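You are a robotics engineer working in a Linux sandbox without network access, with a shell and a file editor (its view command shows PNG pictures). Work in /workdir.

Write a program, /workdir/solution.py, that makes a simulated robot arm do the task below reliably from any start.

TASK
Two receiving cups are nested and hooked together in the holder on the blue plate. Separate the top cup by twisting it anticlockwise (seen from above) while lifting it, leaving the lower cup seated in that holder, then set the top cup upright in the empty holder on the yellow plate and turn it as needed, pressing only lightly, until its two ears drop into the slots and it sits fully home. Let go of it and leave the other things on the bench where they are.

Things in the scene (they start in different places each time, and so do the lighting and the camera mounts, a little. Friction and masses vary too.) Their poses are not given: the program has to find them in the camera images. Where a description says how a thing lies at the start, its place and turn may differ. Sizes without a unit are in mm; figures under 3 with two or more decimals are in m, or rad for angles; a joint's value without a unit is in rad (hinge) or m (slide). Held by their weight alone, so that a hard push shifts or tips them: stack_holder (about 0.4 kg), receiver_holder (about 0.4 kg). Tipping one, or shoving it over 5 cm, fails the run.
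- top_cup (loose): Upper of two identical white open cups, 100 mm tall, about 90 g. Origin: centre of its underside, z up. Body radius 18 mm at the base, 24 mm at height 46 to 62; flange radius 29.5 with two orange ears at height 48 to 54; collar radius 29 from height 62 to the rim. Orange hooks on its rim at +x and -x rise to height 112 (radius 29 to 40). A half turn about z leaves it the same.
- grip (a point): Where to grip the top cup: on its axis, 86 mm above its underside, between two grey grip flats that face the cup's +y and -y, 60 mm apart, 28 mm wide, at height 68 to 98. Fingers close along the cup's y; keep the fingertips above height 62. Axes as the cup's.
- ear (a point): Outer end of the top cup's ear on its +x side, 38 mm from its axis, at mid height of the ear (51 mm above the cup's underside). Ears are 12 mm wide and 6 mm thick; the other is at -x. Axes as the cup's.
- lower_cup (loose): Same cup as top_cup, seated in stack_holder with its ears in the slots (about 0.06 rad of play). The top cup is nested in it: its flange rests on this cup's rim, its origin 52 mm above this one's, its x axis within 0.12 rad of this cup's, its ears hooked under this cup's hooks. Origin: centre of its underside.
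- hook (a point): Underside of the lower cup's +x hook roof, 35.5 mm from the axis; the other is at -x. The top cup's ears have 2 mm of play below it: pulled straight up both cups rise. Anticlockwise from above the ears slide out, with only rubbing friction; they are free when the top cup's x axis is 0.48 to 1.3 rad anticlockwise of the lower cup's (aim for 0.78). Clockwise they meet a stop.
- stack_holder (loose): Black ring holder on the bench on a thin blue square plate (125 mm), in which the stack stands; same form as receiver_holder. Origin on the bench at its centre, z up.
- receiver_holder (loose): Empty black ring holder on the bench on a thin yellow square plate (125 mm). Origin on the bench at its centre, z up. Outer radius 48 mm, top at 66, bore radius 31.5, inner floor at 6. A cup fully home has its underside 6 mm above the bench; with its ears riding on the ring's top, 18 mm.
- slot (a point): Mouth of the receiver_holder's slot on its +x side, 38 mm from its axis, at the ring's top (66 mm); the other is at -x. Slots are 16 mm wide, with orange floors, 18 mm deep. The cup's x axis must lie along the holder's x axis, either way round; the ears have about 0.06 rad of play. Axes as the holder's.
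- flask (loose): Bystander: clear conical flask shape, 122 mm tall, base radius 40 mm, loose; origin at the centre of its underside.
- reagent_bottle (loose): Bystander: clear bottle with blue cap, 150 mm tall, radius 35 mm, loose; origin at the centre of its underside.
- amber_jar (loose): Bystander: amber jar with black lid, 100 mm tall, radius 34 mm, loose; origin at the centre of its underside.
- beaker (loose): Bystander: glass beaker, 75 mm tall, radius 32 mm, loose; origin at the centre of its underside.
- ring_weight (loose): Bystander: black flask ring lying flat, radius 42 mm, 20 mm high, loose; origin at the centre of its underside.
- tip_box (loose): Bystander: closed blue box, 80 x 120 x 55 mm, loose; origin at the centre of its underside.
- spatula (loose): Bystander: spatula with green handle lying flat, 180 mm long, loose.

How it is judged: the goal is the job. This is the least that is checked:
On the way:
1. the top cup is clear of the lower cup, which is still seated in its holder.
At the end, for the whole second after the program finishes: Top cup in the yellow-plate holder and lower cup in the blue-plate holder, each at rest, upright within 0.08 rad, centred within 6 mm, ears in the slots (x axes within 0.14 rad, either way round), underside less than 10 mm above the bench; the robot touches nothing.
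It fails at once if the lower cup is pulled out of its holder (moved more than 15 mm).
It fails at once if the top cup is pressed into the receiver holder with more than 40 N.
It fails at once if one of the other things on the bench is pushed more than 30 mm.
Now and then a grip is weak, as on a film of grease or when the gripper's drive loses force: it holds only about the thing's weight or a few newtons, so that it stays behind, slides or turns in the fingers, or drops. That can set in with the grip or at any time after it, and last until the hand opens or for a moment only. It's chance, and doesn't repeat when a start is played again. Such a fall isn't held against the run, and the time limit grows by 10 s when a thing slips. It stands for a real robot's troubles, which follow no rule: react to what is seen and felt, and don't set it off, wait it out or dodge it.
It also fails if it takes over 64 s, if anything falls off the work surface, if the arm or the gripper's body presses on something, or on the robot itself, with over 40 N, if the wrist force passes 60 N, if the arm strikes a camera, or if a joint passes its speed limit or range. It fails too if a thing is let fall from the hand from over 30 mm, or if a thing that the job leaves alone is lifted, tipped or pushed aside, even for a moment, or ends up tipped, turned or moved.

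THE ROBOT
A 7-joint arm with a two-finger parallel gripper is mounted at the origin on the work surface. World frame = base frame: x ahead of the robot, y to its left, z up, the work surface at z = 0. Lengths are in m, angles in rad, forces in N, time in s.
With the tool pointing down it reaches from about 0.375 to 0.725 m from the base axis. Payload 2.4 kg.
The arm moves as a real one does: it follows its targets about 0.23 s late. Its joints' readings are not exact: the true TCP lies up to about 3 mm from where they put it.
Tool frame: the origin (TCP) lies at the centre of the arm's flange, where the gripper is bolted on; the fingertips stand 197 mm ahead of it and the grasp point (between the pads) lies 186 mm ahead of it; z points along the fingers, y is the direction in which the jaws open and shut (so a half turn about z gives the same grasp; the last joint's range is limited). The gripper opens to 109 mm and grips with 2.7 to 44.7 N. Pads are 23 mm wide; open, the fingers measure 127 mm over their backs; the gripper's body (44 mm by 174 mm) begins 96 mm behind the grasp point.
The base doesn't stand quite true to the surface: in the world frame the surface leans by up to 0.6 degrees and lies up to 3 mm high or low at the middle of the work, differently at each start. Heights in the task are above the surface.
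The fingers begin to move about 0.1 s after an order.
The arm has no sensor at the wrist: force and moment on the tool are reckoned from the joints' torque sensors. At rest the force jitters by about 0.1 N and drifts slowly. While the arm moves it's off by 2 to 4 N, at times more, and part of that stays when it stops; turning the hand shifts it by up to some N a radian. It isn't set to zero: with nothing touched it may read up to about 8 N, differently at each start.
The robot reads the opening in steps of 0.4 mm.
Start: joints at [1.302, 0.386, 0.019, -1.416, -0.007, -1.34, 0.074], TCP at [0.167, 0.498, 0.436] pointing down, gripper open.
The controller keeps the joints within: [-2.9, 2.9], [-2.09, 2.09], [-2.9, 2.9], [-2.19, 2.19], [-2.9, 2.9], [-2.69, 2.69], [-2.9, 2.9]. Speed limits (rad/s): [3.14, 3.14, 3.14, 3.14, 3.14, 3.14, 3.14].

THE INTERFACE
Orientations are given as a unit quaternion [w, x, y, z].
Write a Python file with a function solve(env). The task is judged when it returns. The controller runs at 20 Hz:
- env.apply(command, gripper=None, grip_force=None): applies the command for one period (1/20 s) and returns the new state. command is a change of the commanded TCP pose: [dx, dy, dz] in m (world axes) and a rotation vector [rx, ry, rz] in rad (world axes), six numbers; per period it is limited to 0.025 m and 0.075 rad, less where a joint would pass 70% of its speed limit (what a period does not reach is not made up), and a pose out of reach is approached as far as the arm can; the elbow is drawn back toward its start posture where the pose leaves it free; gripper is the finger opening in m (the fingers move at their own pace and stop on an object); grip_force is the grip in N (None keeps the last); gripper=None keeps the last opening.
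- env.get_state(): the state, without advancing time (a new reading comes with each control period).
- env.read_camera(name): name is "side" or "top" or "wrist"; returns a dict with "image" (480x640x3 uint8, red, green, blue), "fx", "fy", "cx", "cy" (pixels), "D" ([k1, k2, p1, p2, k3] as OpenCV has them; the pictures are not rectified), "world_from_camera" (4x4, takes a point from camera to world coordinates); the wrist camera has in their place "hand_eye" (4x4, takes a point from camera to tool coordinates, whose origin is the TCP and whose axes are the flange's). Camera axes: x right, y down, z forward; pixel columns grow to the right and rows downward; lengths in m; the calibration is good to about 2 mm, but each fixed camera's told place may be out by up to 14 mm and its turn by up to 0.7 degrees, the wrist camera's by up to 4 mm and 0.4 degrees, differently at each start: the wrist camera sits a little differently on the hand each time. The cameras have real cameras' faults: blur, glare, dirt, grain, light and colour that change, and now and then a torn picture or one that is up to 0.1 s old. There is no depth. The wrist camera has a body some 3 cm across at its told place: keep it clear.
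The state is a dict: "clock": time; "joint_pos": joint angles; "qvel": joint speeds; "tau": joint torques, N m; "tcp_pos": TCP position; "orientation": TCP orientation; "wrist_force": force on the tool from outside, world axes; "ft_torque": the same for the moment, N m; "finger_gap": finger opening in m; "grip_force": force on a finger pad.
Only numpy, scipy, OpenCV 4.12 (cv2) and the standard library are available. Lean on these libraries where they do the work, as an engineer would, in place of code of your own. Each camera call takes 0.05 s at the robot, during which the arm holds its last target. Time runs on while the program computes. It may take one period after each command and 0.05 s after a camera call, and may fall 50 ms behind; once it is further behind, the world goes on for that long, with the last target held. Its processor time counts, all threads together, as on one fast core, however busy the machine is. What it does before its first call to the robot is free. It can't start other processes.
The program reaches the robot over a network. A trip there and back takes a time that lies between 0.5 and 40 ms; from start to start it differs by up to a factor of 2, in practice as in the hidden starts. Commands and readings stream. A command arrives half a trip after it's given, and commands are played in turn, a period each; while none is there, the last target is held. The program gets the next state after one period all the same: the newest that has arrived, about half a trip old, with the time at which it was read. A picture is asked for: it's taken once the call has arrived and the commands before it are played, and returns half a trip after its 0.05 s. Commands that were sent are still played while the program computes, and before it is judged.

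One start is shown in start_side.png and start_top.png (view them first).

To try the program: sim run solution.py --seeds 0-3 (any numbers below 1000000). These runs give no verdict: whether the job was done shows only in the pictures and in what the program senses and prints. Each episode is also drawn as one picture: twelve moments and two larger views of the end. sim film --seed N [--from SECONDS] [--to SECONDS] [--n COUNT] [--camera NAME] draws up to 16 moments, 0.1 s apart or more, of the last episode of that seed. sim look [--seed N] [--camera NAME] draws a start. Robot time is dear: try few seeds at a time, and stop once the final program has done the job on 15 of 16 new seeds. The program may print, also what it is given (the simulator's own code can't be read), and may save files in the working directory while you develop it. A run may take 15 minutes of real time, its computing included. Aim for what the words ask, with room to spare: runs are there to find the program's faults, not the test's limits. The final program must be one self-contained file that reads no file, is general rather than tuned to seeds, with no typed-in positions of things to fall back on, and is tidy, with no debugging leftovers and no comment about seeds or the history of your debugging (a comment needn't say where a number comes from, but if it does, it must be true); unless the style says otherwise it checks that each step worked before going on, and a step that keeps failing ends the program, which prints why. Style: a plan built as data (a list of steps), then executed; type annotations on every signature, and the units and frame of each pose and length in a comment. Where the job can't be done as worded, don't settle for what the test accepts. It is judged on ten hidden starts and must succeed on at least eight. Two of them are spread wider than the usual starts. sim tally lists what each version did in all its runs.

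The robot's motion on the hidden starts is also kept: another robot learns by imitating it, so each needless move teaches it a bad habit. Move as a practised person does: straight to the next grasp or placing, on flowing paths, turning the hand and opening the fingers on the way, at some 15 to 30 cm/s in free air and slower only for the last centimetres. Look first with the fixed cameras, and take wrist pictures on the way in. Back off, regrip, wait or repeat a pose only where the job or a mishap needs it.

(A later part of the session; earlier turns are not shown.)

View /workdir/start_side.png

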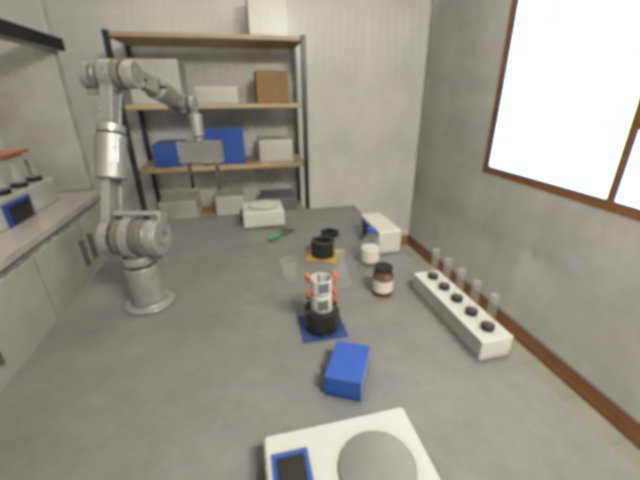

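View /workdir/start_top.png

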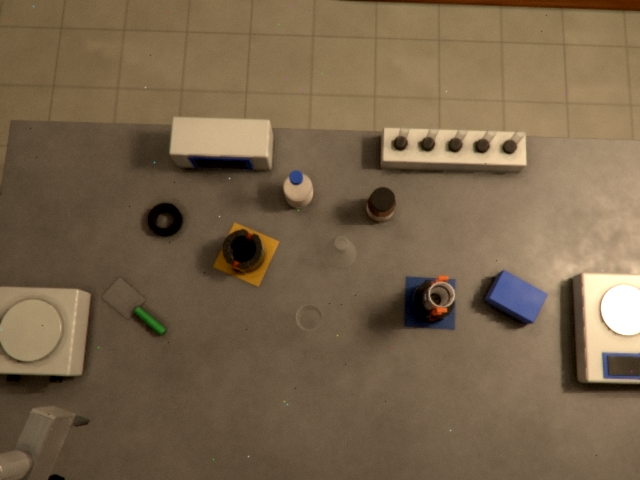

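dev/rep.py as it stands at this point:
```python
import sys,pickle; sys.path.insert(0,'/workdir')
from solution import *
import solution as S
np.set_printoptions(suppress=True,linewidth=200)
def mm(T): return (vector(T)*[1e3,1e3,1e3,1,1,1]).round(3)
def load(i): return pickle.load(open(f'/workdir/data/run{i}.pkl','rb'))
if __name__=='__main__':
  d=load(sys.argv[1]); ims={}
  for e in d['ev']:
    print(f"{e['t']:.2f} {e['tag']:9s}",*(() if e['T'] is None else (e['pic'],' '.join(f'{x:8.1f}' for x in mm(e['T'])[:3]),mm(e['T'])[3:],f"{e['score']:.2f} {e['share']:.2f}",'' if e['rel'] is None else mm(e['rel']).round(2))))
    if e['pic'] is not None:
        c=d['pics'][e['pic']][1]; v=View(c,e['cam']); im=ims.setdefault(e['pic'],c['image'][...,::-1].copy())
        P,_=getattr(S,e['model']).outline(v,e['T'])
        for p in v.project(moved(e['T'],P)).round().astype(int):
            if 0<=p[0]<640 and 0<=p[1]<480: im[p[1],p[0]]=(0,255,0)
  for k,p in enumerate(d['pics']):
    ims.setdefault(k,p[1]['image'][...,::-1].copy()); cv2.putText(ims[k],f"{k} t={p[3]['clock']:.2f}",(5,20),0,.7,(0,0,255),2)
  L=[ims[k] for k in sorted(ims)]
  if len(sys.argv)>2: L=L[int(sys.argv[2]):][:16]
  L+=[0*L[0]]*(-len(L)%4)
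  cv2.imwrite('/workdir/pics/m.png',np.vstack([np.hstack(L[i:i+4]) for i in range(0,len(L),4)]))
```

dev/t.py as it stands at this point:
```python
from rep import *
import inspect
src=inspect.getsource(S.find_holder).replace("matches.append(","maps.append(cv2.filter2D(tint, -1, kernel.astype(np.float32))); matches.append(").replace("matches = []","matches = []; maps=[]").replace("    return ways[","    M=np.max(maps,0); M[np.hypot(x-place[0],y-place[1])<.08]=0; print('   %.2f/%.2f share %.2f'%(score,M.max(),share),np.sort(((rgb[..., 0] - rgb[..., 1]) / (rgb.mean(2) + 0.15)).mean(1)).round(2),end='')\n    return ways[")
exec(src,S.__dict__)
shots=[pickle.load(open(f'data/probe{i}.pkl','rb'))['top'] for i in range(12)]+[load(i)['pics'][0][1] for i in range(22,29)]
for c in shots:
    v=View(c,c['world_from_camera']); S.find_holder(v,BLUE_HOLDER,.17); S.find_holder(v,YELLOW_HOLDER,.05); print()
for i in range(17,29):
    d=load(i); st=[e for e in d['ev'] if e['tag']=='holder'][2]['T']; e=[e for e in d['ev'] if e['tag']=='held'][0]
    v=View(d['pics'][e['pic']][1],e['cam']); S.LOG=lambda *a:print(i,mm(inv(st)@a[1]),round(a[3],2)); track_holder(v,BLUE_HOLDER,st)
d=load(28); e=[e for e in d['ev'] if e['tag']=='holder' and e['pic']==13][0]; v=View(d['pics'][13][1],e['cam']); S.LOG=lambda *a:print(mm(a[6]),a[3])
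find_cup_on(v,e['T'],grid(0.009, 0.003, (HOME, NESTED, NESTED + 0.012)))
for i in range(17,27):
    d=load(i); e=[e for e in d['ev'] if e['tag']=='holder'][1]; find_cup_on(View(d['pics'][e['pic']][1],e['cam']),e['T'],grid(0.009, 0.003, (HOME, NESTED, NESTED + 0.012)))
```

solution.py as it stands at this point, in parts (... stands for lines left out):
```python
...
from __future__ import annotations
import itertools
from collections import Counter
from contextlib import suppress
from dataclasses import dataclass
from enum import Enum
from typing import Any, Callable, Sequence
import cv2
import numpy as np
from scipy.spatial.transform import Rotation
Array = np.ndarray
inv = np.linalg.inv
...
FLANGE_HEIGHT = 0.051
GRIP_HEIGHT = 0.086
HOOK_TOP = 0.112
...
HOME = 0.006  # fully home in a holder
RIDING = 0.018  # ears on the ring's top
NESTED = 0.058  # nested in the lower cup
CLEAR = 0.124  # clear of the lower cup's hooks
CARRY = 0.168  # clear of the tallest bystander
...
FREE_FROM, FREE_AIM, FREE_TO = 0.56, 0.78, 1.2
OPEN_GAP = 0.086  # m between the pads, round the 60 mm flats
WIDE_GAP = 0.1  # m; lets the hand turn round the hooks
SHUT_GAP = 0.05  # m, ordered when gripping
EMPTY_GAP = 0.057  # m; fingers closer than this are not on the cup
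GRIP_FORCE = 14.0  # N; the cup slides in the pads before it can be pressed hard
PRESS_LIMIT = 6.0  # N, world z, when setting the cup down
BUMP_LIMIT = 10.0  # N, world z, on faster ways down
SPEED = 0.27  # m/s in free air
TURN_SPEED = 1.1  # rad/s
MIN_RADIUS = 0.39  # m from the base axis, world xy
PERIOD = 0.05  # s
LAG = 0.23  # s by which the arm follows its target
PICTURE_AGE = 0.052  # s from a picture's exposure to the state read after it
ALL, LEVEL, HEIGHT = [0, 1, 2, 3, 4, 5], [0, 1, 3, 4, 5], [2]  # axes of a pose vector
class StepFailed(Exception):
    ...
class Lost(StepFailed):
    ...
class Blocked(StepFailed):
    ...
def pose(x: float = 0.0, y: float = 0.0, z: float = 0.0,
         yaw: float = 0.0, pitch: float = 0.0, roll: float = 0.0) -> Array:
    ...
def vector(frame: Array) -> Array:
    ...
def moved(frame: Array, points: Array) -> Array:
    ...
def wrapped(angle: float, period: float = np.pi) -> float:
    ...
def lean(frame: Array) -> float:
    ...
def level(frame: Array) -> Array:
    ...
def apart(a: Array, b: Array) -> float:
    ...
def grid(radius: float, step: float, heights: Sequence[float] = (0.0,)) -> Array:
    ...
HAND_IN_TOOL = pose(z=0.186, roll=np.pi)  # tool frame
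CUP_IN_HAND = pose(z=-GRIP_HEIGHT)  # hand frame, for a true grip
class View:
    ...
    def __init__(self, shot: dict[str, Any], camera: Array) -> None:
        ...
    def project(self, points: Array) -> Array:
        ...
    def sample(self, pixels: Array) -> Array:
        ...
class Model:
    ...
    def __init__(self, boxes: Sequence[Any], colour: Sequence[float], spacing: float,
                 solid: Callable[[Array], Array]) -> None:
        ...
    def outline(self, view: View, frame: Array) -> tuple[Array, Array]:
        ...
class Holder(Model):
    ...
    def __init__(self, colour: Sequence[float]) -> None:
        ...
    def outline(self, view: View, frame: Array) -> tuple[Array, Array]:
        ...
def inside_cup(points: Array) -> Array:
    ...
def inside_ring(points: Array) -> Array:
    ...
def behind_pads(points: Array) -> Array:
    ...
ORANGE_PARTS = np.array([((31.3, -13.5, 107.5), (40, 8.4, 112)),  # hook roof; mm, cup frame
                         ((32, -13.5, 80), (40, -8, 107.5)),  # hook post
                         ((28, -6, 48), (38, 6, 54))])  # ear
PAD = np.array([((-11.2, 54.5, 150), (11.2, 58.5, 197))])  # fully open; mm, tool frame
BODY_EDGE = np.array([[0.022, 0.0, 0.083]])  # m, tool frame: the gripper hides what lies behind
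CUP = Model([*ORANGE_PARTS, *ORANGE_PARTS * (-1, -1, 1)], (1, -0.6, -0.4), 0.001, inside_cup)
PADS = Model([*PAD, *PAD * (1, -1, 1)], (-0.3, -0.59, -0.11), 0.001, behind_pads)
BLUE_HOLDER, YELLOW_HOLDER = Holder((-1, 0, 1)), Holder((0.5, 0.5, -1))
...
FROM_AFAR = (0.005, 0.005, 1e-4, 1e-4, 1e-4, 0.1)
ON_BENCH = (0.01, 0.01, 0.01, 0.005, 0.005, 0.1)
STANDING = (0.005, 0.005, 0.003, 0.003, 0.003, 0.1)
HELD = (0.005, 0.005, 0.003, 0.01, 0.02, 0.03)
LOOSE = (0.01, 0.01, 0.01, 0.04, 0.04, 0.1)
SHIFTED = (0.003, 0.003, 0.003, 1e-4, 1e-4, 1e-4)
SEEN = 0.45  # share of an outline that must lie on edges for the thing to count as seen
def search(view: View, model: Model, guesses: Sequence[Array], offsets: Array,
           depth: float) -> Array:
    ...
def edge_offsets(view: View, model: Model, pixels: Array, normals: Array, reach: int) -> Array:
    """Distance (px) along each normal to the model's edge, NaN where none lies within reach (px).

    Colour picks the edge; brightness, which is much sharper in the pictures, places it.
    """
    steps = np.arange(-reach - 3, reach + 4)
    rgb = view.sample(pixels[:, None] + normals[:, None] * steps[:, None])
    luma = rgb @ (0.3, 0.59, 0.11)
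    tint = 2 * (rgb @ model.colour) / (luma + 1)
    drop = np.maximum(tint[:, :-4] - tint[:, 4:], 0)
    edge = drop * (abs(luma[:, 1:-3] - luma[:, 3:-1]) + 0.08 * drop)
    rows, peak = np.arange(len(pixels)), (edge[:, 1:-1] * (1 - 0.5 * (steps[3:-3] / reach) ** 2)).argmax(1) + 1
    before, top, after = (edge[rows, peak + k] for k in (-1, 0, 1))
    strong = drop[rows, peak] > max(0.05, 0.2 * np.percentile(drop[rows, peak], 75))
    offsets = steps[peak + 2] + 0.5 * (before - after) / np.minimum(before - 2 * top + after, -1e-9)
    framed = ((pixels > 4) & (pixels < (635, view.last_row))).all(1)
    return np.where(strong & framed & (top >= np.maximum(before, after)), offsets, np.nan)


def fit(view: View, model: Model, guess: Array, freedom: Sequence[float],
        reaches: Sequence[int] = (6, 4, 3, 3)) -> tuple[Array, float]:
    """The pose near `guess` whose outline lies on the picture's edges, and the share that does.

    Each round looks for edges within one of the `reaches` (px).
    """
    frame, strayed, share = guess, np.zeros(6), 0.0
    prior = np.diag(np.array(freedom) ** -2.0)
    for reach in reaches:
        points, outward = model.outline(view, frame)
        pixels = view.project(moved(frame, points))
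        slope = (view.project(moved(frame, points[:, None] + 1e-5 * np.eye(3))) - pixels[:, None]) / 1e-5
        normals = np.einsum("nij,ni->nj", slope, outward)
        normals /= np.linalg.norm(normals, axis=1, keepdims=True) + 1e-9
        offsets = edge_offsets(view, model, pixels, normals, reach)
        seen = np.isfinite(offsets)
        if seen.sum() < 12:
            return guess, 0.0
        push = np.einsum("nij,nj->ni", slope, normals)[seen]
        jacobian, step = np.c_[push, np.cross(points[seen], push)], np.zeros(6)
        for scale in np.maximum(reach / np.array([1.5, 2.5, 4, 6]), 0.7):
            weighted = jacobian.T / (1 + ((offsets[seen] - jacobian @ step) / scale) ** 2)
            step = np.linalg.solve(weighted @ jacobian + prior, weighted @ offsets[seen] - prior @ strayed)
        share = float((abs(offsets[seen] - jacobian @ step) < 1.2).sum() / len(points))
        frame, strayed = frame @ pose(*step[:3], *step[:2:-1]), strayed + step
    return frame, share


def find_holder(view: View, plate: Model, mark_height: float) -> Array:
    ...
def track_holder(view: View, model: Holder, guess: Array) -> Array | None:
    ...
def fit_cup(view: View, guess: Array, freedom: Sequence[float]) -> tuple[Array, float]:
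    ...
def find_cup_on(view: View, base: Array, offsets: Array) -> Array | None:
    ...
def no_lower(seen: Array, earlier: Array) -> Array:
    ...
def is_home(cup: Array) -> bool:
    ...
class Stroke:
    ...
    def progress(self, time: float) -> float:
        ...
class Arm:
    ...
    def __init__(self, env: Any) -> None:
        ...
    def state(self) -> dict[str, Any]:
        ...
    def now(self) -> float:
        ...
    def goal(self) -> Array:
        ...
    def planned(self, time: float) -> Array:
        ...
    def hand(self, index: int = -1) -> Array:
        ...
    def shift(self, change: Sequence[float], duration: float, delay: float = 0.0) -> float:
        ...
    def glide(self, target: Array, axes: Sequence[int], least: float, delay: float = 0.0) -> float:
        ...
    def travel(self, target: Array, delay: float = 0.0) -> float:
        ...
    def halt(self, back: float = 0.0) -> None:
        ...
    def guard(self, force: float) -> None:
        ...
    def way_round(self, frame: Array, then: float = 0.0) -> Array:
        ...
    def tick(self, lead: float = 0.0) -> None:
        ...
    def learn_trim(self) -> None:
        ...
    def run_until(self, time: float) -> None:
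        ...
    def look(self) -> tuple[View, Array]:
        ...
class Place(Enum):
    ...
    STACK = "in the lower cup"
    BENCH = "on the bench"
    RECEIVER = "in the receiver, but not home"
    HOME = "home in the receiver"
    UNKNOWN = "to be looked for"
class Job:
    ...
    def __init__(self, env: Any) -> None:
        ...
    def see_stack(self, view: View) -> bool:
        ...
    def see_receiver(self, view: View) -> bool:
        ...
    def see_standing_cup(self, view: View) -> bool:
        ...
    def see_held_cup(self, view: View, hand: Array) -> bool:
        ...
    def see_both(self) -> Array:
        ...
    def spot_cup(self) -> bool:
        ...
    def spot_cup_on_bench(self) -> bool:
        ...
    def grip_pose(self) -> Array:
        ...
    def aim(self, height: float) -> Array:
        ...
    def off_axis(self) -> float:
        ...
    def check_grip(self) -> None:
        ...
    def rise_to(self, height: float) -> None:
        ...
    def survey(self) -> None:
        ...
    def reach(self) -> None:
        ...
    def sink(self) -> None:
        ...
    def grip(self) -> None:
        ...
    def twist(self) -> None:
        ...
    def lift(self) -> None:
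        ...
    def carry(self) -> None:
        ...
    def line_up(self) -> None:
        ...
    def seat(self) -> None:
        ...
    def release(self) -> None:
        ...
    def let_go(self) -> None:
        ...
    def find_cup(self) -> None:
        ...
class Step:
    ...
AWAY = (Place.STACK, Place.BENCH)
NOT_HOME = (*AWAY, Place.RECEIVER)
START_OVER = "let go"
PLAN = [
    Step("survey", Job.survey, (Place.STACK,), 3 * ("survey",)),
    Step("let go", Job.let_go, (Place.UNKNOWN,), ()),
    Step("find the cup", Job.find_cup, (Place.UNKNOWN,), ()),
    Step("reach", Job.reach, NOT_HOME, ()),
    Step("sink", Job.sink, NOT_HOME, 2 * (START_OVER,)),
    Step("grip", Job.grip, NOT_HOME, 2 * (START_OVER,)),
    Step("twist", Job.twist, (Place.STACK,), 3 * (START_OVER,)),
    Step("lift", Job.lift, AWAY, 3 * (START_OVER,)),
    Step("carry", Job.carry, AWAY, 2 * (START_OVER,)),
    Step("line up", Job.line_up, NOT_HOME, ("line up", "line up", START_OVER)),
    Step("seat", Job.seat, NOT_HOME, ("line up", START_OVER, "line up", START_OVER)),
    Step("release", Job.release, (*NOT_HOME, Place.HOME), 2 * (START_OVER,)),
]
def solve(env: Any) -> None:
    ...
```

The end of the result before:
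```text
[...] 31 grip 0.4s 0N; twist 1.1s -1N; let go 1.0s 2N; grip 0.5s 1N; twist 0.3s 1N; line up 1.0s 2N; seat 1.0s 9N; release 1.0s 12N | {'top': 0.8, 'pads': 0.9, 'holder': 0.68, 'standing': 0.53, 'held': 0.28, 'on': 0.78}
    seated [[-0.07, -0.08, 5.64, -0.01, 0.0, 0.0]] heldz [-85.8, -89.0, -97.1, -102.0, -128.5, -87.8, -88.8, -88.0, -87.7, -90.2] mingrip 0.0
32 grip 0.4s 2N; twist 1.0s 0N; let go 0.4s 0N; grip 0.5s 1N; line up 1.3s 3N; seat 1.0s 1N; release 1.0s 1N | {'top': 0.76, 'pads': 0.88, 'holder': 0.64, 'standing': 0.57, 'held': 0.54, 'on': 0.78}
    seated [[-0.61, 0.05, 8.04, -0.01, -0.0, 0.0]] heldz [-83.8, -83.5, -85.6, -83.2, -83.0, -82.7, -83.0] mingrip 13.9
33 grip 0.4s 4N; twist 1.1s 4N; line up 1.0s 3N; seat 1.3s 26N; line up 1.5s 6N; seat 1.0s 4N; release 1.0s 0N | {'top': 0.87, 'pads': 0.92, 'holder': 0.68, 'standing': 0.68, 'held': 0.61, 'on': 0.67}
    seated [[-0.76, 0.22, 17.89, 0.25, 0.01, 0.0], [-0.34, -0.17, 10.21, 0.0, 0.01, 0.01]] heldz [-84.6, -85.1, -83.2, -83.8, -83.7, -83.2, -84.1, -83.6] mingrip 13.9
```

```bash
cd /workdir; python3 dev/rep.py 29 | tail -8; python3 dev/rep.py 30 6| tail -n +16; cat > dev/t.py <<'E'
from rep import *
ims=[]
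for i,ks in ((29,(-2,-1)),(30,(-7,-5,-4,-1))):
    d=load(i)
    for k in ks:
        im=d['pics'][k][1]['image'][120:470,200:420,::-1]; ims.append(cv2.resize((255*(im/255.)**.7).astype('u1'),None,fx=1.8,fy=1.8,interpolation=cv2.INTER_CUBIC))
cv2.imwrite('/workdir/pics/m2.png',np.hstack(ims))
E
python3 dev/t.py
```

View /workdir/pics/m2.png

View /workdir/pics/m.png

```text
10.56 step find the cup
10.72 holder    9    623.2    153.6     -0.7 [ 0.474 -0.     0.002] 0.00 0.98 
10.72 on        9    618.0    151.7      1.7 [-2.648 -0.023  0.   ] 0.00 0.79 [  -6.02    0.45 -154.83   -3.11   -0.02   -0.  ]
10.72 final     None     -5.5      0.7      2.5 [-3.122 -0.024  0.002] 0.00 0.00 
10.72 step release
11.68 holder    10    623.2    153.6     -0.8 [ 0.474 -0.     0.002] 0.00 0.98 
11.68 on        10    617.7    151.2      1.5 [-2.648 -0.026  0.004] 0.00 0.78 [  -6.72    0.22 -156.07   -3.11   -0.03   -0.  ]
11.68 final     None     -6.0      0.4      2.3 [-3.122 -0.027  0.006] 0.00 0.00 
6.22 holder    5    585.6   -118.4     -0.4 [ 0.014 -0.008  0.004] 0.00 0.87 
6.22 step lift
6.78 held      6    581.8   -118.5     73.6 [ 0.788 -0.015  0.027] 0.00 0.53 [  1.03   2.51 -85.04   0.    -0.02   0.03]
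6.78 held      6    582.1   -118.7     73.4 [ 0.789 -0.017  0.024] 0.00 0.53 [  1.14   2.22 -85.19   0.    -0.02   0.03]
6.78 step carry
7.13 step let go
7.98 step find the cup
8.14 holder    7    585.7   -117.8     -1.0 [ 0.007 -0.002  0.001] 0.00 0.81 
8.14 on        7    589.9   -114.7     11.8 [0.004 0.032 0.025] 0.00 0.49 [   5.52   -3.1  -241.27   -0.77    0.04    0.03]
8.31 holder    8    585.6   -117.8     -1.1 [ 0.008 -0.001 -0.001] 0.00 0.81 
8.31 on        8    594.0   -125.2     70.1 [ 0.47  -0.002 -0.006] 0.00 0.42 [   1.56  -13.5  -183.07   -0.31    0.     -0.  ]
8.92 holder    9    585.7   -117.8     -0.7 [ 0.008 -0.002  0.   ] 0.00 0.81 
8.92 on        9    589.8   -119.2     63.1 [ 0.523 -0.053  0.063] 0.00 0.47 [   3.49   -5.75 -190.03   -0.25   -0.05    0.07]
8.92 step reach
8.92 step sink
9.08 holder    10    585.8   -117.7     -1.0 [ 0.009 -0.003  0.001] 0.00 0.81 
9.08 standing  10    589.3   -119.3     58.7 [ 0.523 -0.054  0.064] 0.00 0.45 [   2.76   -5.68 -194.48   -0.25   -0.05    0.07]
9.84 holder    11    585.8   -118.0     -0.1 [ 0.008 -0.001  0.002] 0.00 0.86 
9.84 standing  11    589.3   -123.5     54.9 [ 0.368 -0.042  0.073] 0.00 0.28 [   0.23    3.35 -161.22   -0.18   -0.04    0.08]
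10.01 holder    12    585.8   -118.3     -1.5 [ 0.007 -0.002  0.005] 0.00 0.85 
10.01 standing  12    595.4   -122.2     58.2 [ 0.343 -0.043  0.078] 0.00 0.23 [   6.47    1.73 -121.48   -0.18   -0.04    0.08]
10.18 holder    13    585.7   -118.4     -0.8 [ 0.007 -0.004  0.006] 0.00 0.88 
10.18 standing  13    586.9   -114.9     58.1 [ 0.629 -0.063  0.061] 0.00 0.33 [  3.29  12.11 -97.87   0.11  -0.06   0.07]
10.18 step let go
10.62 step find the cup
10.79 holder    14    585.7   -118.5     -0.5 [ 0.007 -0.007  0.008] 0.00 0.88 
10.79 on        14    587.4   -115.9     58.6 [ 0.775 -0.058 -0.007] 0.00 0.45 [  4.21   9.33 -85.12   0.25  -0.06  -0.  ]
10.79 step reach
10.79 step sink
10.96 holder    15    585.7   -118.5     -0.5 [ 0.007 -0.006  0.009] 0.00 0.89 
10.96 standing  15    587.6   -115.9     58.8 [ 0.77  -0.059 -0.006] 0.00 0.47 [  4.68   9.36 -84.74   0.25  -0.06  -0.  ]
11.72 holder    16    585.5   -118.5     -0.6 [ 0.007 -0.007  0.004] 0.00 0.91 
11.72 standing  16    588.6   -116.4     59.4 [ 0.759 -0.056 -0.008] 0.00 0.49 [  6.02  -0.74 -81.76   0.01  -0.06  -0.01]
11.87 step grip
12.37 step twist
12.68 held      17    582.4   -120.0     56.7 [0.754 0.005 0.009] 0.00 0.70 [ -2.15   1.22 -89.22  -0.01   0.01   0.01]
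12.68 holder    17    585.6   -118.4     -0.6 [ 0.007 -0.007  0.004] 0.00 0.89 
12.68 step lift
13.24 held      18    582.4   -119.8     71.5 [0.754 0.002 0.011] 0.00 0.69 [ -1.77   1.37 -89.31  -0.01   0.     0.01]
13.24 step carry
15.34 step line up
15.51 held      19    452.0    269.9    166.7 [-0.55  -0.024  0.016] 0.00 0.55 [  1.31   0.99 -87.36  -0.    -0.02   0.01]
15.51 held      19    452.0    269.9    166.7 [-0.55  -0.024  0.016] 0.00 0.55 [  1.31   0.99 -87.36  -0.    -0.02   0.01]
15.56 holder    19    449.5    279.2      5.7 [-0.578 -0.003  0.016] 0.00 0.73 
16.32 held      20    449.9    277.9     60.2 [-0.58  -0.02   0.014] 0.00 0.65 [  1.     1.2  -87.45  -0.    -0.02   0.02]
16.38 holder    20    449.6    278.5      6.7 [-0.579 -0.004  0.021] 0.00 0.70 
16.38 step seat
17.34 held      21    448.9    276.7     12.3 [-0.576 -0.032  0.01 ] 0.00 0.60 [  1.73   1.09 -88.34  -0.    -0.03   0.01]
17.39 holder    21    448.4    277.2     -2.1 [-0.584 -0.013  0.014] 0.00 0.71 
17.39 seated    None      0.9      0.1     14.4 [ 0.008 -0.019 -0.004] 0.00 0.00 
17.39 step line up
17.56 held      22    449.5    276.4     11.5 [-0.577 -0.037  0.01 ] 0.00 0.56 [  2.28   1.1  -87.86  -0.    -0.04   0.01]
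17.56 held      22    439.8    283.5      5.8 [-0.583  0.056  0.013] 0.00 0.58 [ -9.74   1.78 -93.62  -0.01   0.06   0.02]
17.61 holder    22    448.4    277.2     -2.6 [-0.585 -0.012  0.014] 0.00 0.59 
18.77 held      23    445.8    278.4     21.3 [-0.585 -0.006  0.013] 0.00 0.59 [ -8.98   1.75 -94.32  -0.01   0.04   0.02]
18.82 holder    23    447.6    276.6     -2.7 [-0.58  -0.013  0.013] 0.00 0.76 
18.82 step seat
19.63 held      24    445.7    276.5     10.9 [-0.585 -0.     0.009] 0.00 0.60 [ -8.85   1.2  -94.6   -0.02   0.04   0.01]
19.68 holder    24    447.4    276.6     -2.6 [-0.581 -0.013  0.013] 0.00 0.66 
19.68 seated    None     -1.2     -0.8     13.5 [-0.004  0.012 -0.004] 0.00 0.00 
19.68 step let go
19.84 held      25    445.0    276.9      9.8 [-0.582  0.     0.005] 0.00 0.65 [ -9.51   1.02 -95.42  -0.02   0.04   0.01]
20.84 step find the cup
21.01 holder    26    447.5    276.7     -1.5 [-0.581 -0.013  0.014] 0.00 0.66 
21.01 on        26    445.2    277.6      8.0 [-0.568 -0.04  -0.015] 0.00 0.40 [ -9.51   2.19 -95.92  -0.    -0.    -0.01]
21.18 holder    27    447.4    276.7     -2.4 [-0.578 -0.013  0.014] 0.00 0.67 
21.18 on        27    441.4    281.8      3.5 [-0.581 -0.01  -0.005] 0.00 0.43 [ -15.24    3.56 -100.21   -0.02    0.03   -0.  ]
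22.74 holder    28    448.3    278.4      4.8 [-0.577 -0.003  0.017] 0.00 0.97 
22.74 on        28    438.2    282.9      5.4 [2.531 0.003 0.03 ] 0.00 0.57 [ -23.98    3.61 -244.87    3.1    -0.03    0.03]
22.74 final     None    -10.9     -1.6      0.7 [3.108 0.001 0.046] 0.00 0.00 
22.74 step release
23.71 holder    29    448.3    278.3      4.7 [-0.578 -0.002  0.015] 0.00 0.93 
23.71 on        29    438.0    282.6      5.3 [2.557 0.003 0.027] 0.00 0.56 [ -24.26    2.77 -246.05    3.12   -0.03    0.02]
23.71 final     None    -10.9     -2.1      0.6 [3.135 0.001 0.042] 0.00 0.00
```

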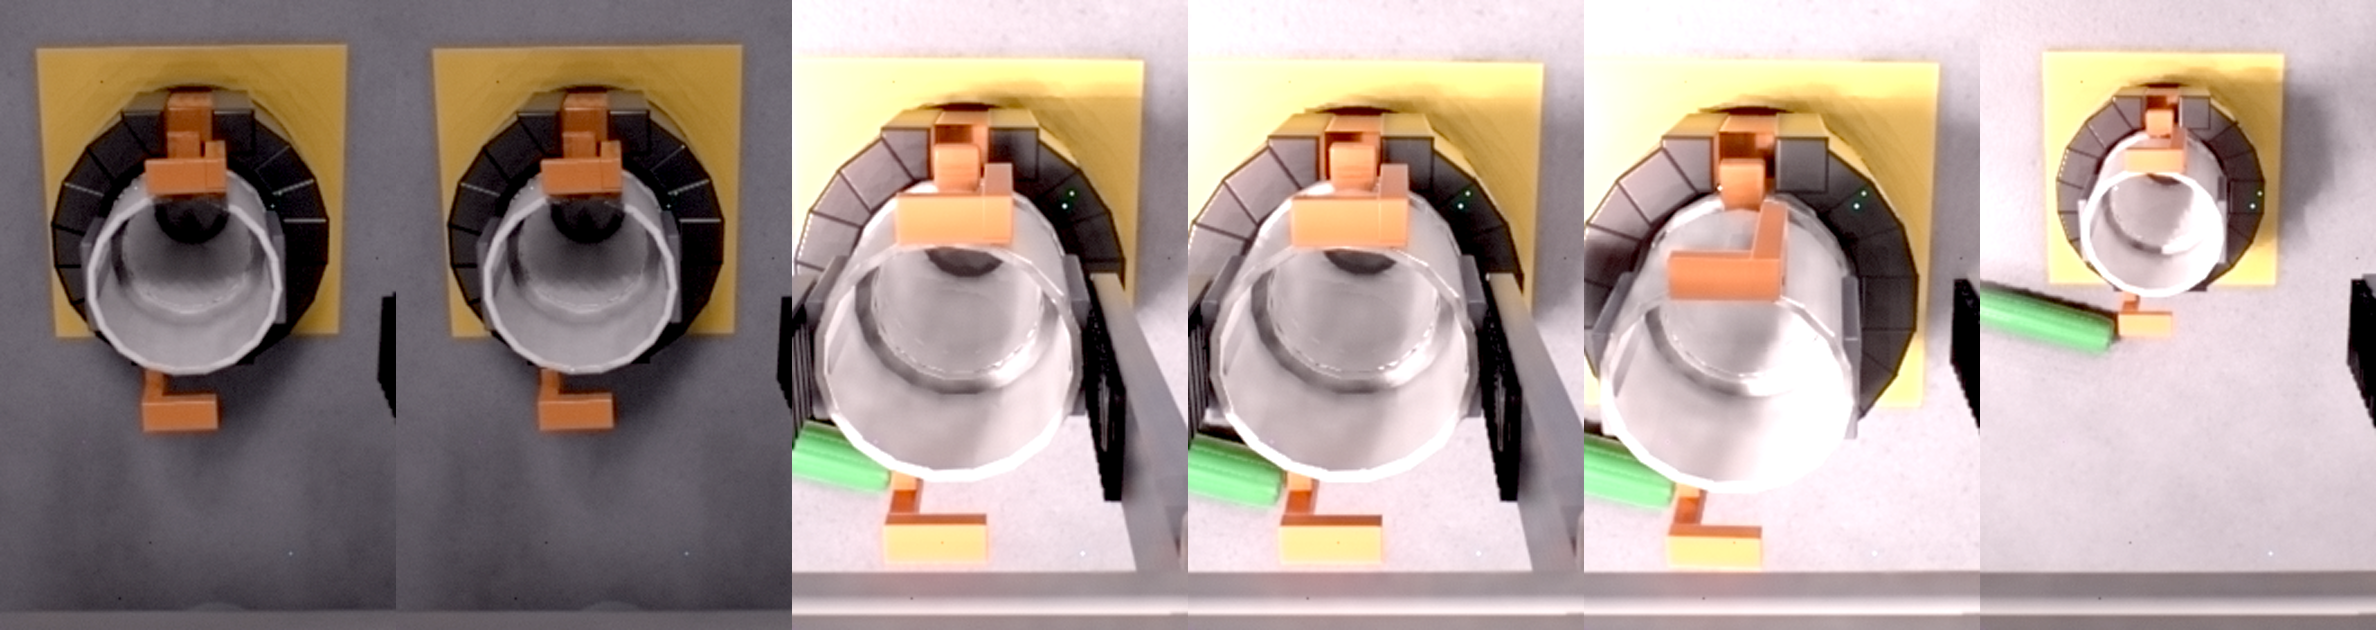

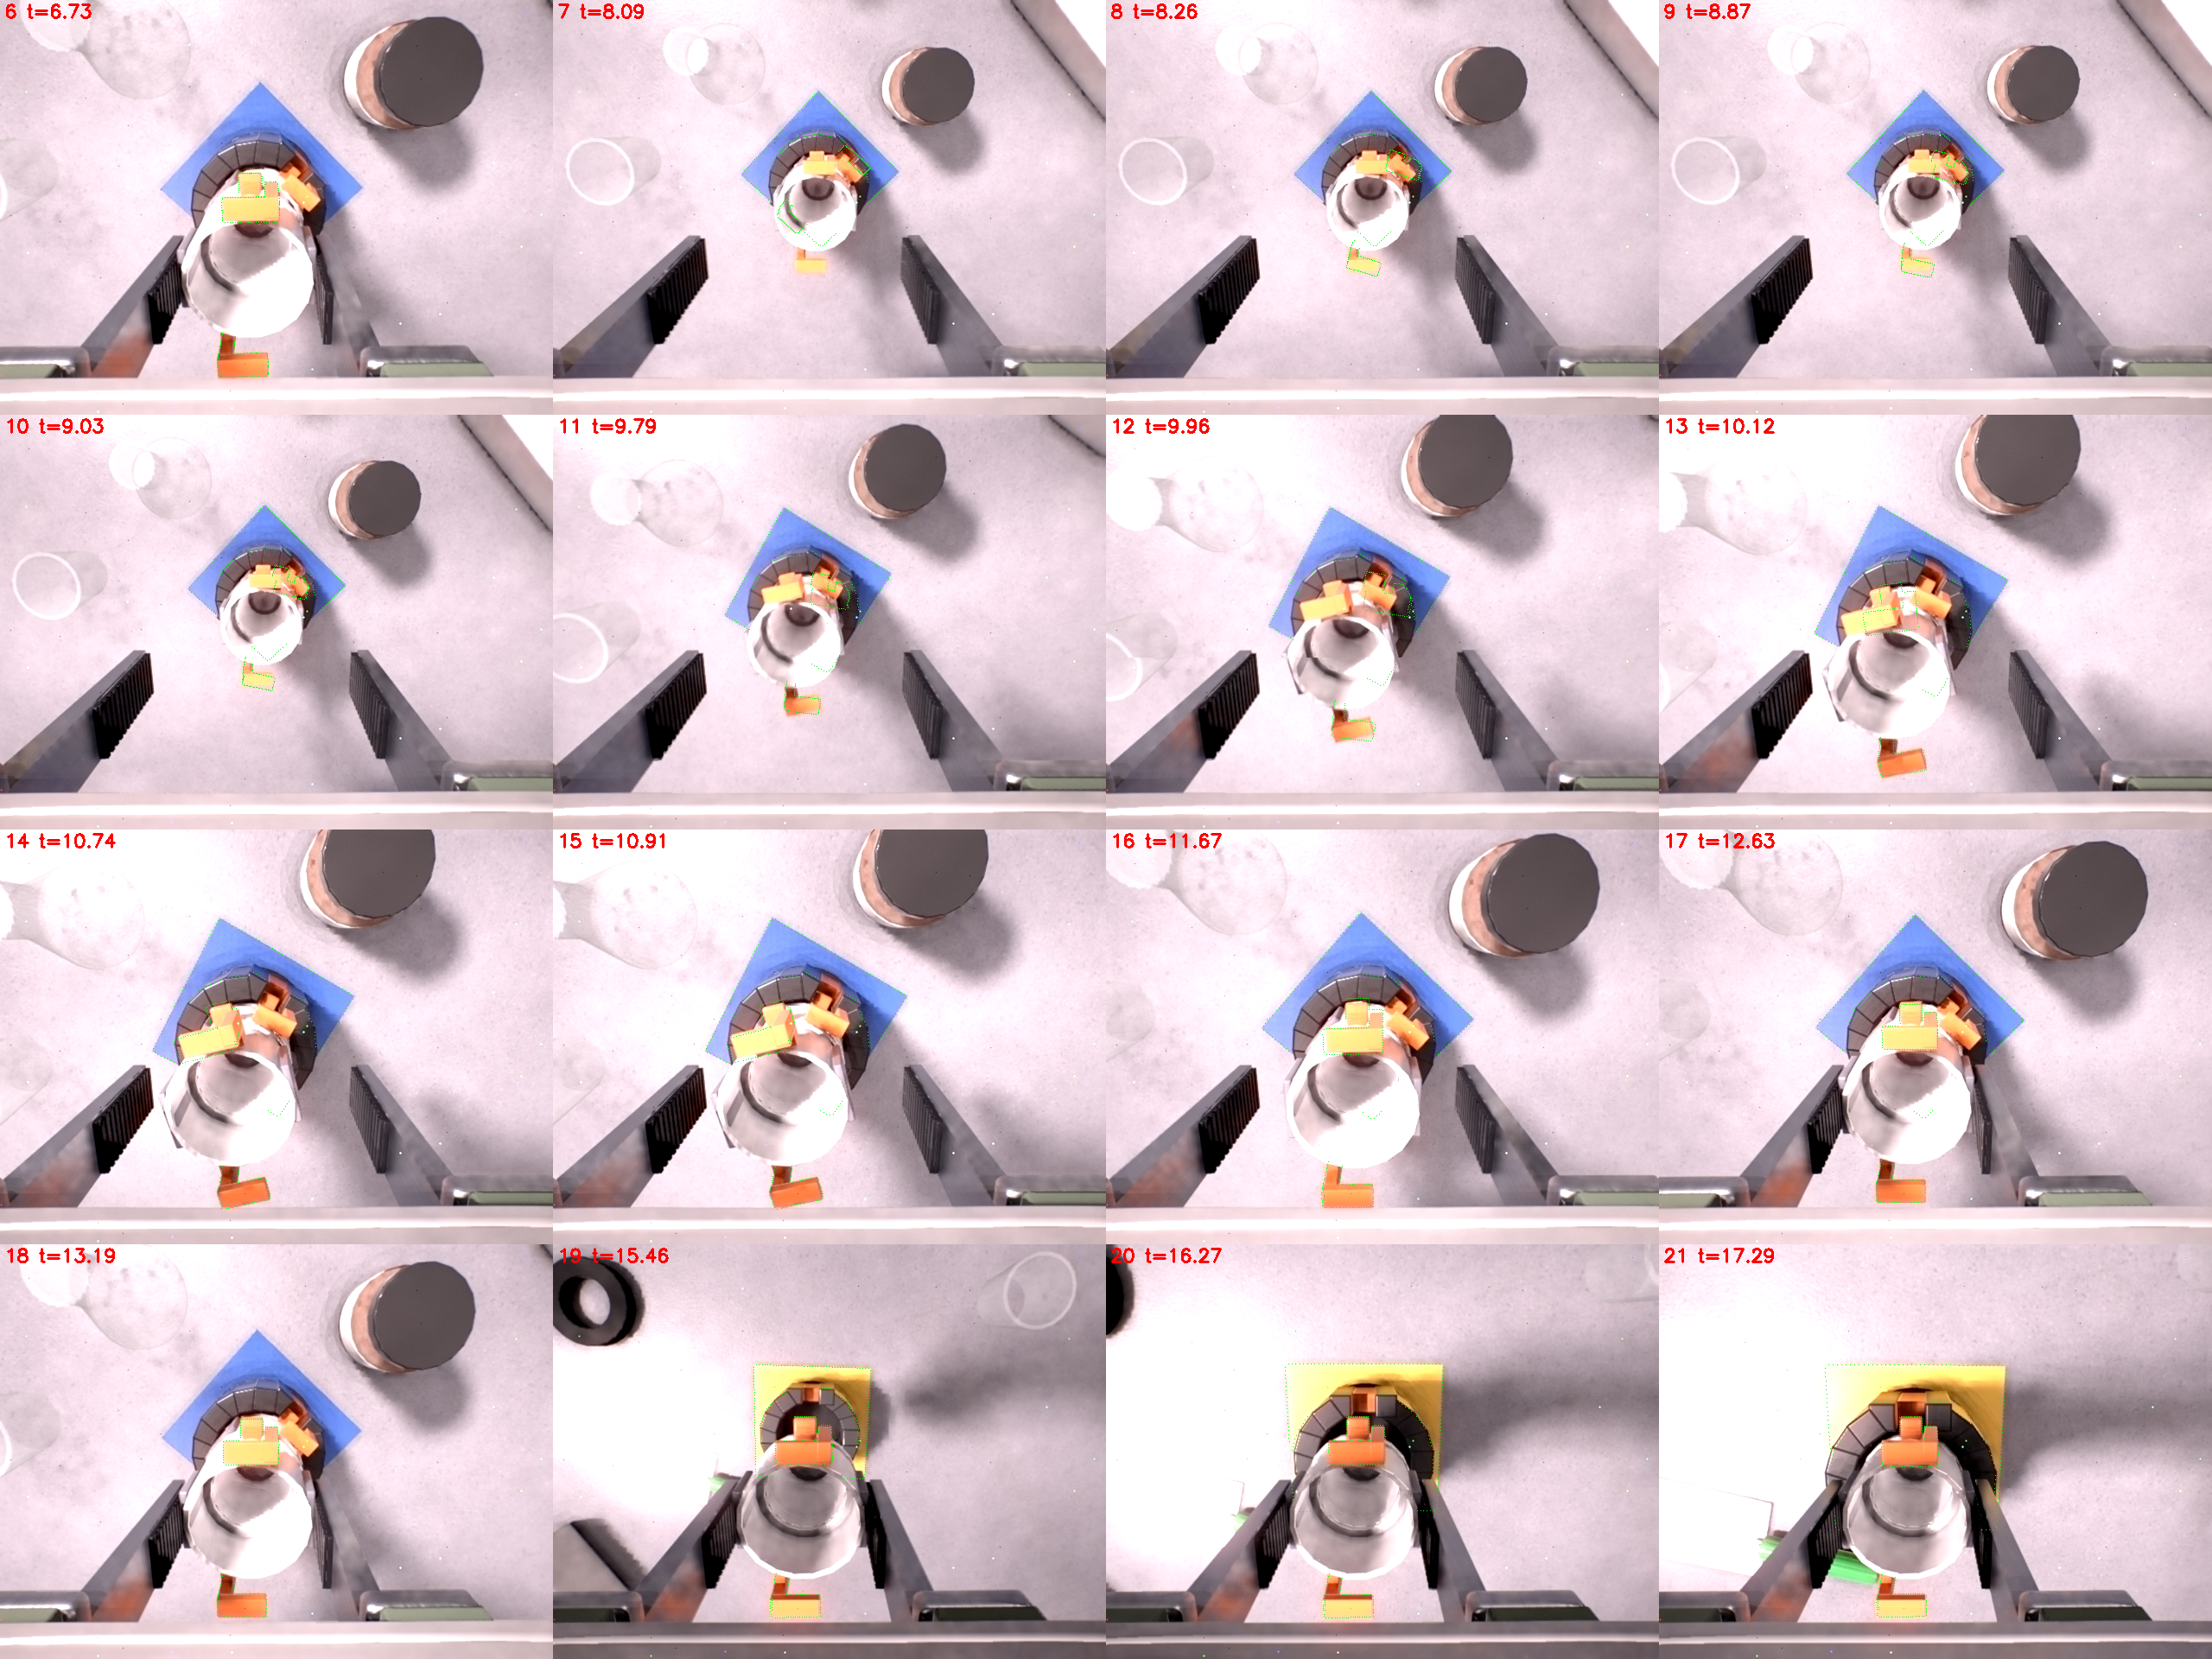

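```bash
cd /workdir; cat > dev/bench.py <<'E'
from rep import *
import inspect
src_e=inspect.getsource(S.edge_offsets); src_f=inspect.getsource(S.fit)
def variant(ch,sat,mixc):
    e=src_e; f=src_f
    if ch==1: e=e.replace("(abs(luma[:, 1:-3] - luma[:, 3:-1]) + 0.08 * drop)","abs(rgb[:, 1:-3] - rgb[:, 3:-1]).mean(2)")
    if ch==2: e=e.replace("(abs(luma[:, 1:-3] - luma[:, 3:-1]) + 0.08 * drop)","(np.median(abs(rgb[:, 1:-3] - rgb[:, 3:-1]),2)+.08*drop)")
    if sat:
        f=f.replace("        for scale in","        trust=np.where((view.sample((pixels+4*normals)[None])[0]*view.bench).min(1)[seen]>248,%g,1)\n        for scale in"%sat).replace("jacobian.T / (1","trust*jacobian.T / (1")
    exec(e,S.__dict__); exec(f,S.__dict__)
def gain(c,g):
    if g==1: return c
    return dict(c,image=np.clip(c['image']*g,0,255).astype('u1'))
R=[]
for i in [0,*range(17,27),30,31,33]:
    d=load(i); H=[e for e in d['ev'] if e['tag']=='holder' and 'YELLOW' in e['model']]
    C=[e for e in d['ev'] if e['tag']=='held' and e['pic'] in [h['pic'] for h in H]][:3]
    if i==0: H=H[1:]; C=C[1:]
    if i==30: C=[C[0],C[2],[e for e in d['ev'] if e['tag']=='held' and e['pic']==21][0]]
    R.append((i,d,H[-1],[h for h in H[:-1]][1:3],C))
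for ch,sat in ((0,0),(1,0),(0,.05),(1,.05),(2,.05)):
  variant(ch,sat,1)
  for g in (1,'over'):
    ez=[];ey=[];sh=[];cs=[];cz=[];cx=[]
    for i,d,ref,H,C in R:
        k=1 if g==1 else max(1,235/np.median(d['pics'][ref['pic']][1]['image']))
        for h in H:
            v=View(gain(d['pics'][h['pic']][1],k),h['cam']); T,s=S.fit(v,YELLOW_HOLDER,search(v,YELLOW_HOLDER,[level(ref['T'])],grid(.012,.004),.004),ON_BENCH)
            r=inv(ref['T'])@T@pose(z=.066); ez.append(r[2,3]*1e3-66); ey.append(np.hypot(*r[:2,3])*1e3); sh.append(s)
        for e in C:
            v=View(gain(d['pics'][e['pic']][1],k),e['cam']); Hd=e['T']@inv(e['rel']); v.last_row=v.project(moved(Hd@inv(HAND_IN_TOOL),BODY_EDGE))[0,1]-4
            T,s=S.fit_cup(v,Hd@C[0]['rel'],HELD); cs.append(s); r=inv(Hd@C[0]['rel']@pose(z=.051))@T@pose(z=.051); cz.append(r[2,3]*1e3); cx.append(np.hypot(*r[:2,3])*1e3)
        if i==30 and g==1: print('     run30',np.round(ez[-2:],1),np.round(ey[-2:],1),np.round(cs[-3:],2))
    f=lambda a:f"{np.median(np.abs(a)):.1f}/{np.max(np.abs(a)):.1f}"
    print(ch,sat,g,'holder z',f(ez),'xy',f(ey),'share %.2f/%.2f'%(np.mean(sh),min(sh)),'| cup z',f(cz),'xy',f(cx),'share %.2f/%.2f'%(np.mean(cs),min(cs)))
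E
python3 dev/bench.py
```

```text
     run30 [ 0.7 -7.2] [0.9 1. ] [0.54 0.65 0.6 ]
0 0 1 holder z 0.6/7.2 xy 0.3/1.1 share 0.78/0.67 | cup z 0.2/2.2 xy 0.2/1.4 share 0.75/0.54
0 0 over holder z 5.1/12.1 xy 0.8/1.9 share 0.65/0.53 | cup z 0.7/6.8 xy 0.3/2.1 share 0.68/0.40
     run30 [-8.7 -6.7] [0.7 0.8] [0.59 0.71 0.59]
1 0 1 holder z 0.6/8.7 xy 0.3/1.2 share 0.77/0.59 | cup z 0.2/2.3 xy 0.1/1.3 share 0.76/0.59
1 0 over holder z 5.0/13.0 xy 0.8/1.9 share 0.65/0.50 | cup z 0.6/5.9 xy 0.3/2.0 share 0.68/0.37
     run30 [-0.3 -6.8] [0.8 1. ] [0.56 0.67 0.62]
0 0.05 1 holder z 0.5/6.8 xy 0.3/1.1 share 0.78/0.63 | cup z 0.2/2.2 xy 0.1/1.4 share 0.75/0.56
0 0.05 over holder z 4.3/10.6 xy 0.8/2.0 share 0.62/0.39 | cup z 0.7/7.0 xy 0.4/2.4 share 0.66/0.40
     run30 [-8.1 -6.3] [0.6 0.8] [0.61 0.7  0.59]
1 0.05 1 holder z 0.6/8.1 xy 0.3/1.2 share 0.77/0.65 | cup z 0.2/2.3 xy 0.1/1.2 share 0.76/0.59
1 0.05 over holder z 4.6/10.1 xy 0.9/1.8 share 0.63/0.44 | cup z 0.6/6.0 xy 0.3/2.2 share 0.67/0.38
     run30 [ 1.3 -6.7] [1.3 0.8] [0.61 0.63 0.59]
2 0.05 1 holder z 0.6/6.7 xy 0.3/1.3 share 0.78/0.65 | cup z 0.3/2.4 xy 0.2/1.2 share 0.77/0.59
2 0.05 over holder z 4.7/10.4 xy 0.9/1.8 share 0.61/0.37 | cup z 0.6/6.0 xy 0.4/2.1 share 0.65/0.37
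```

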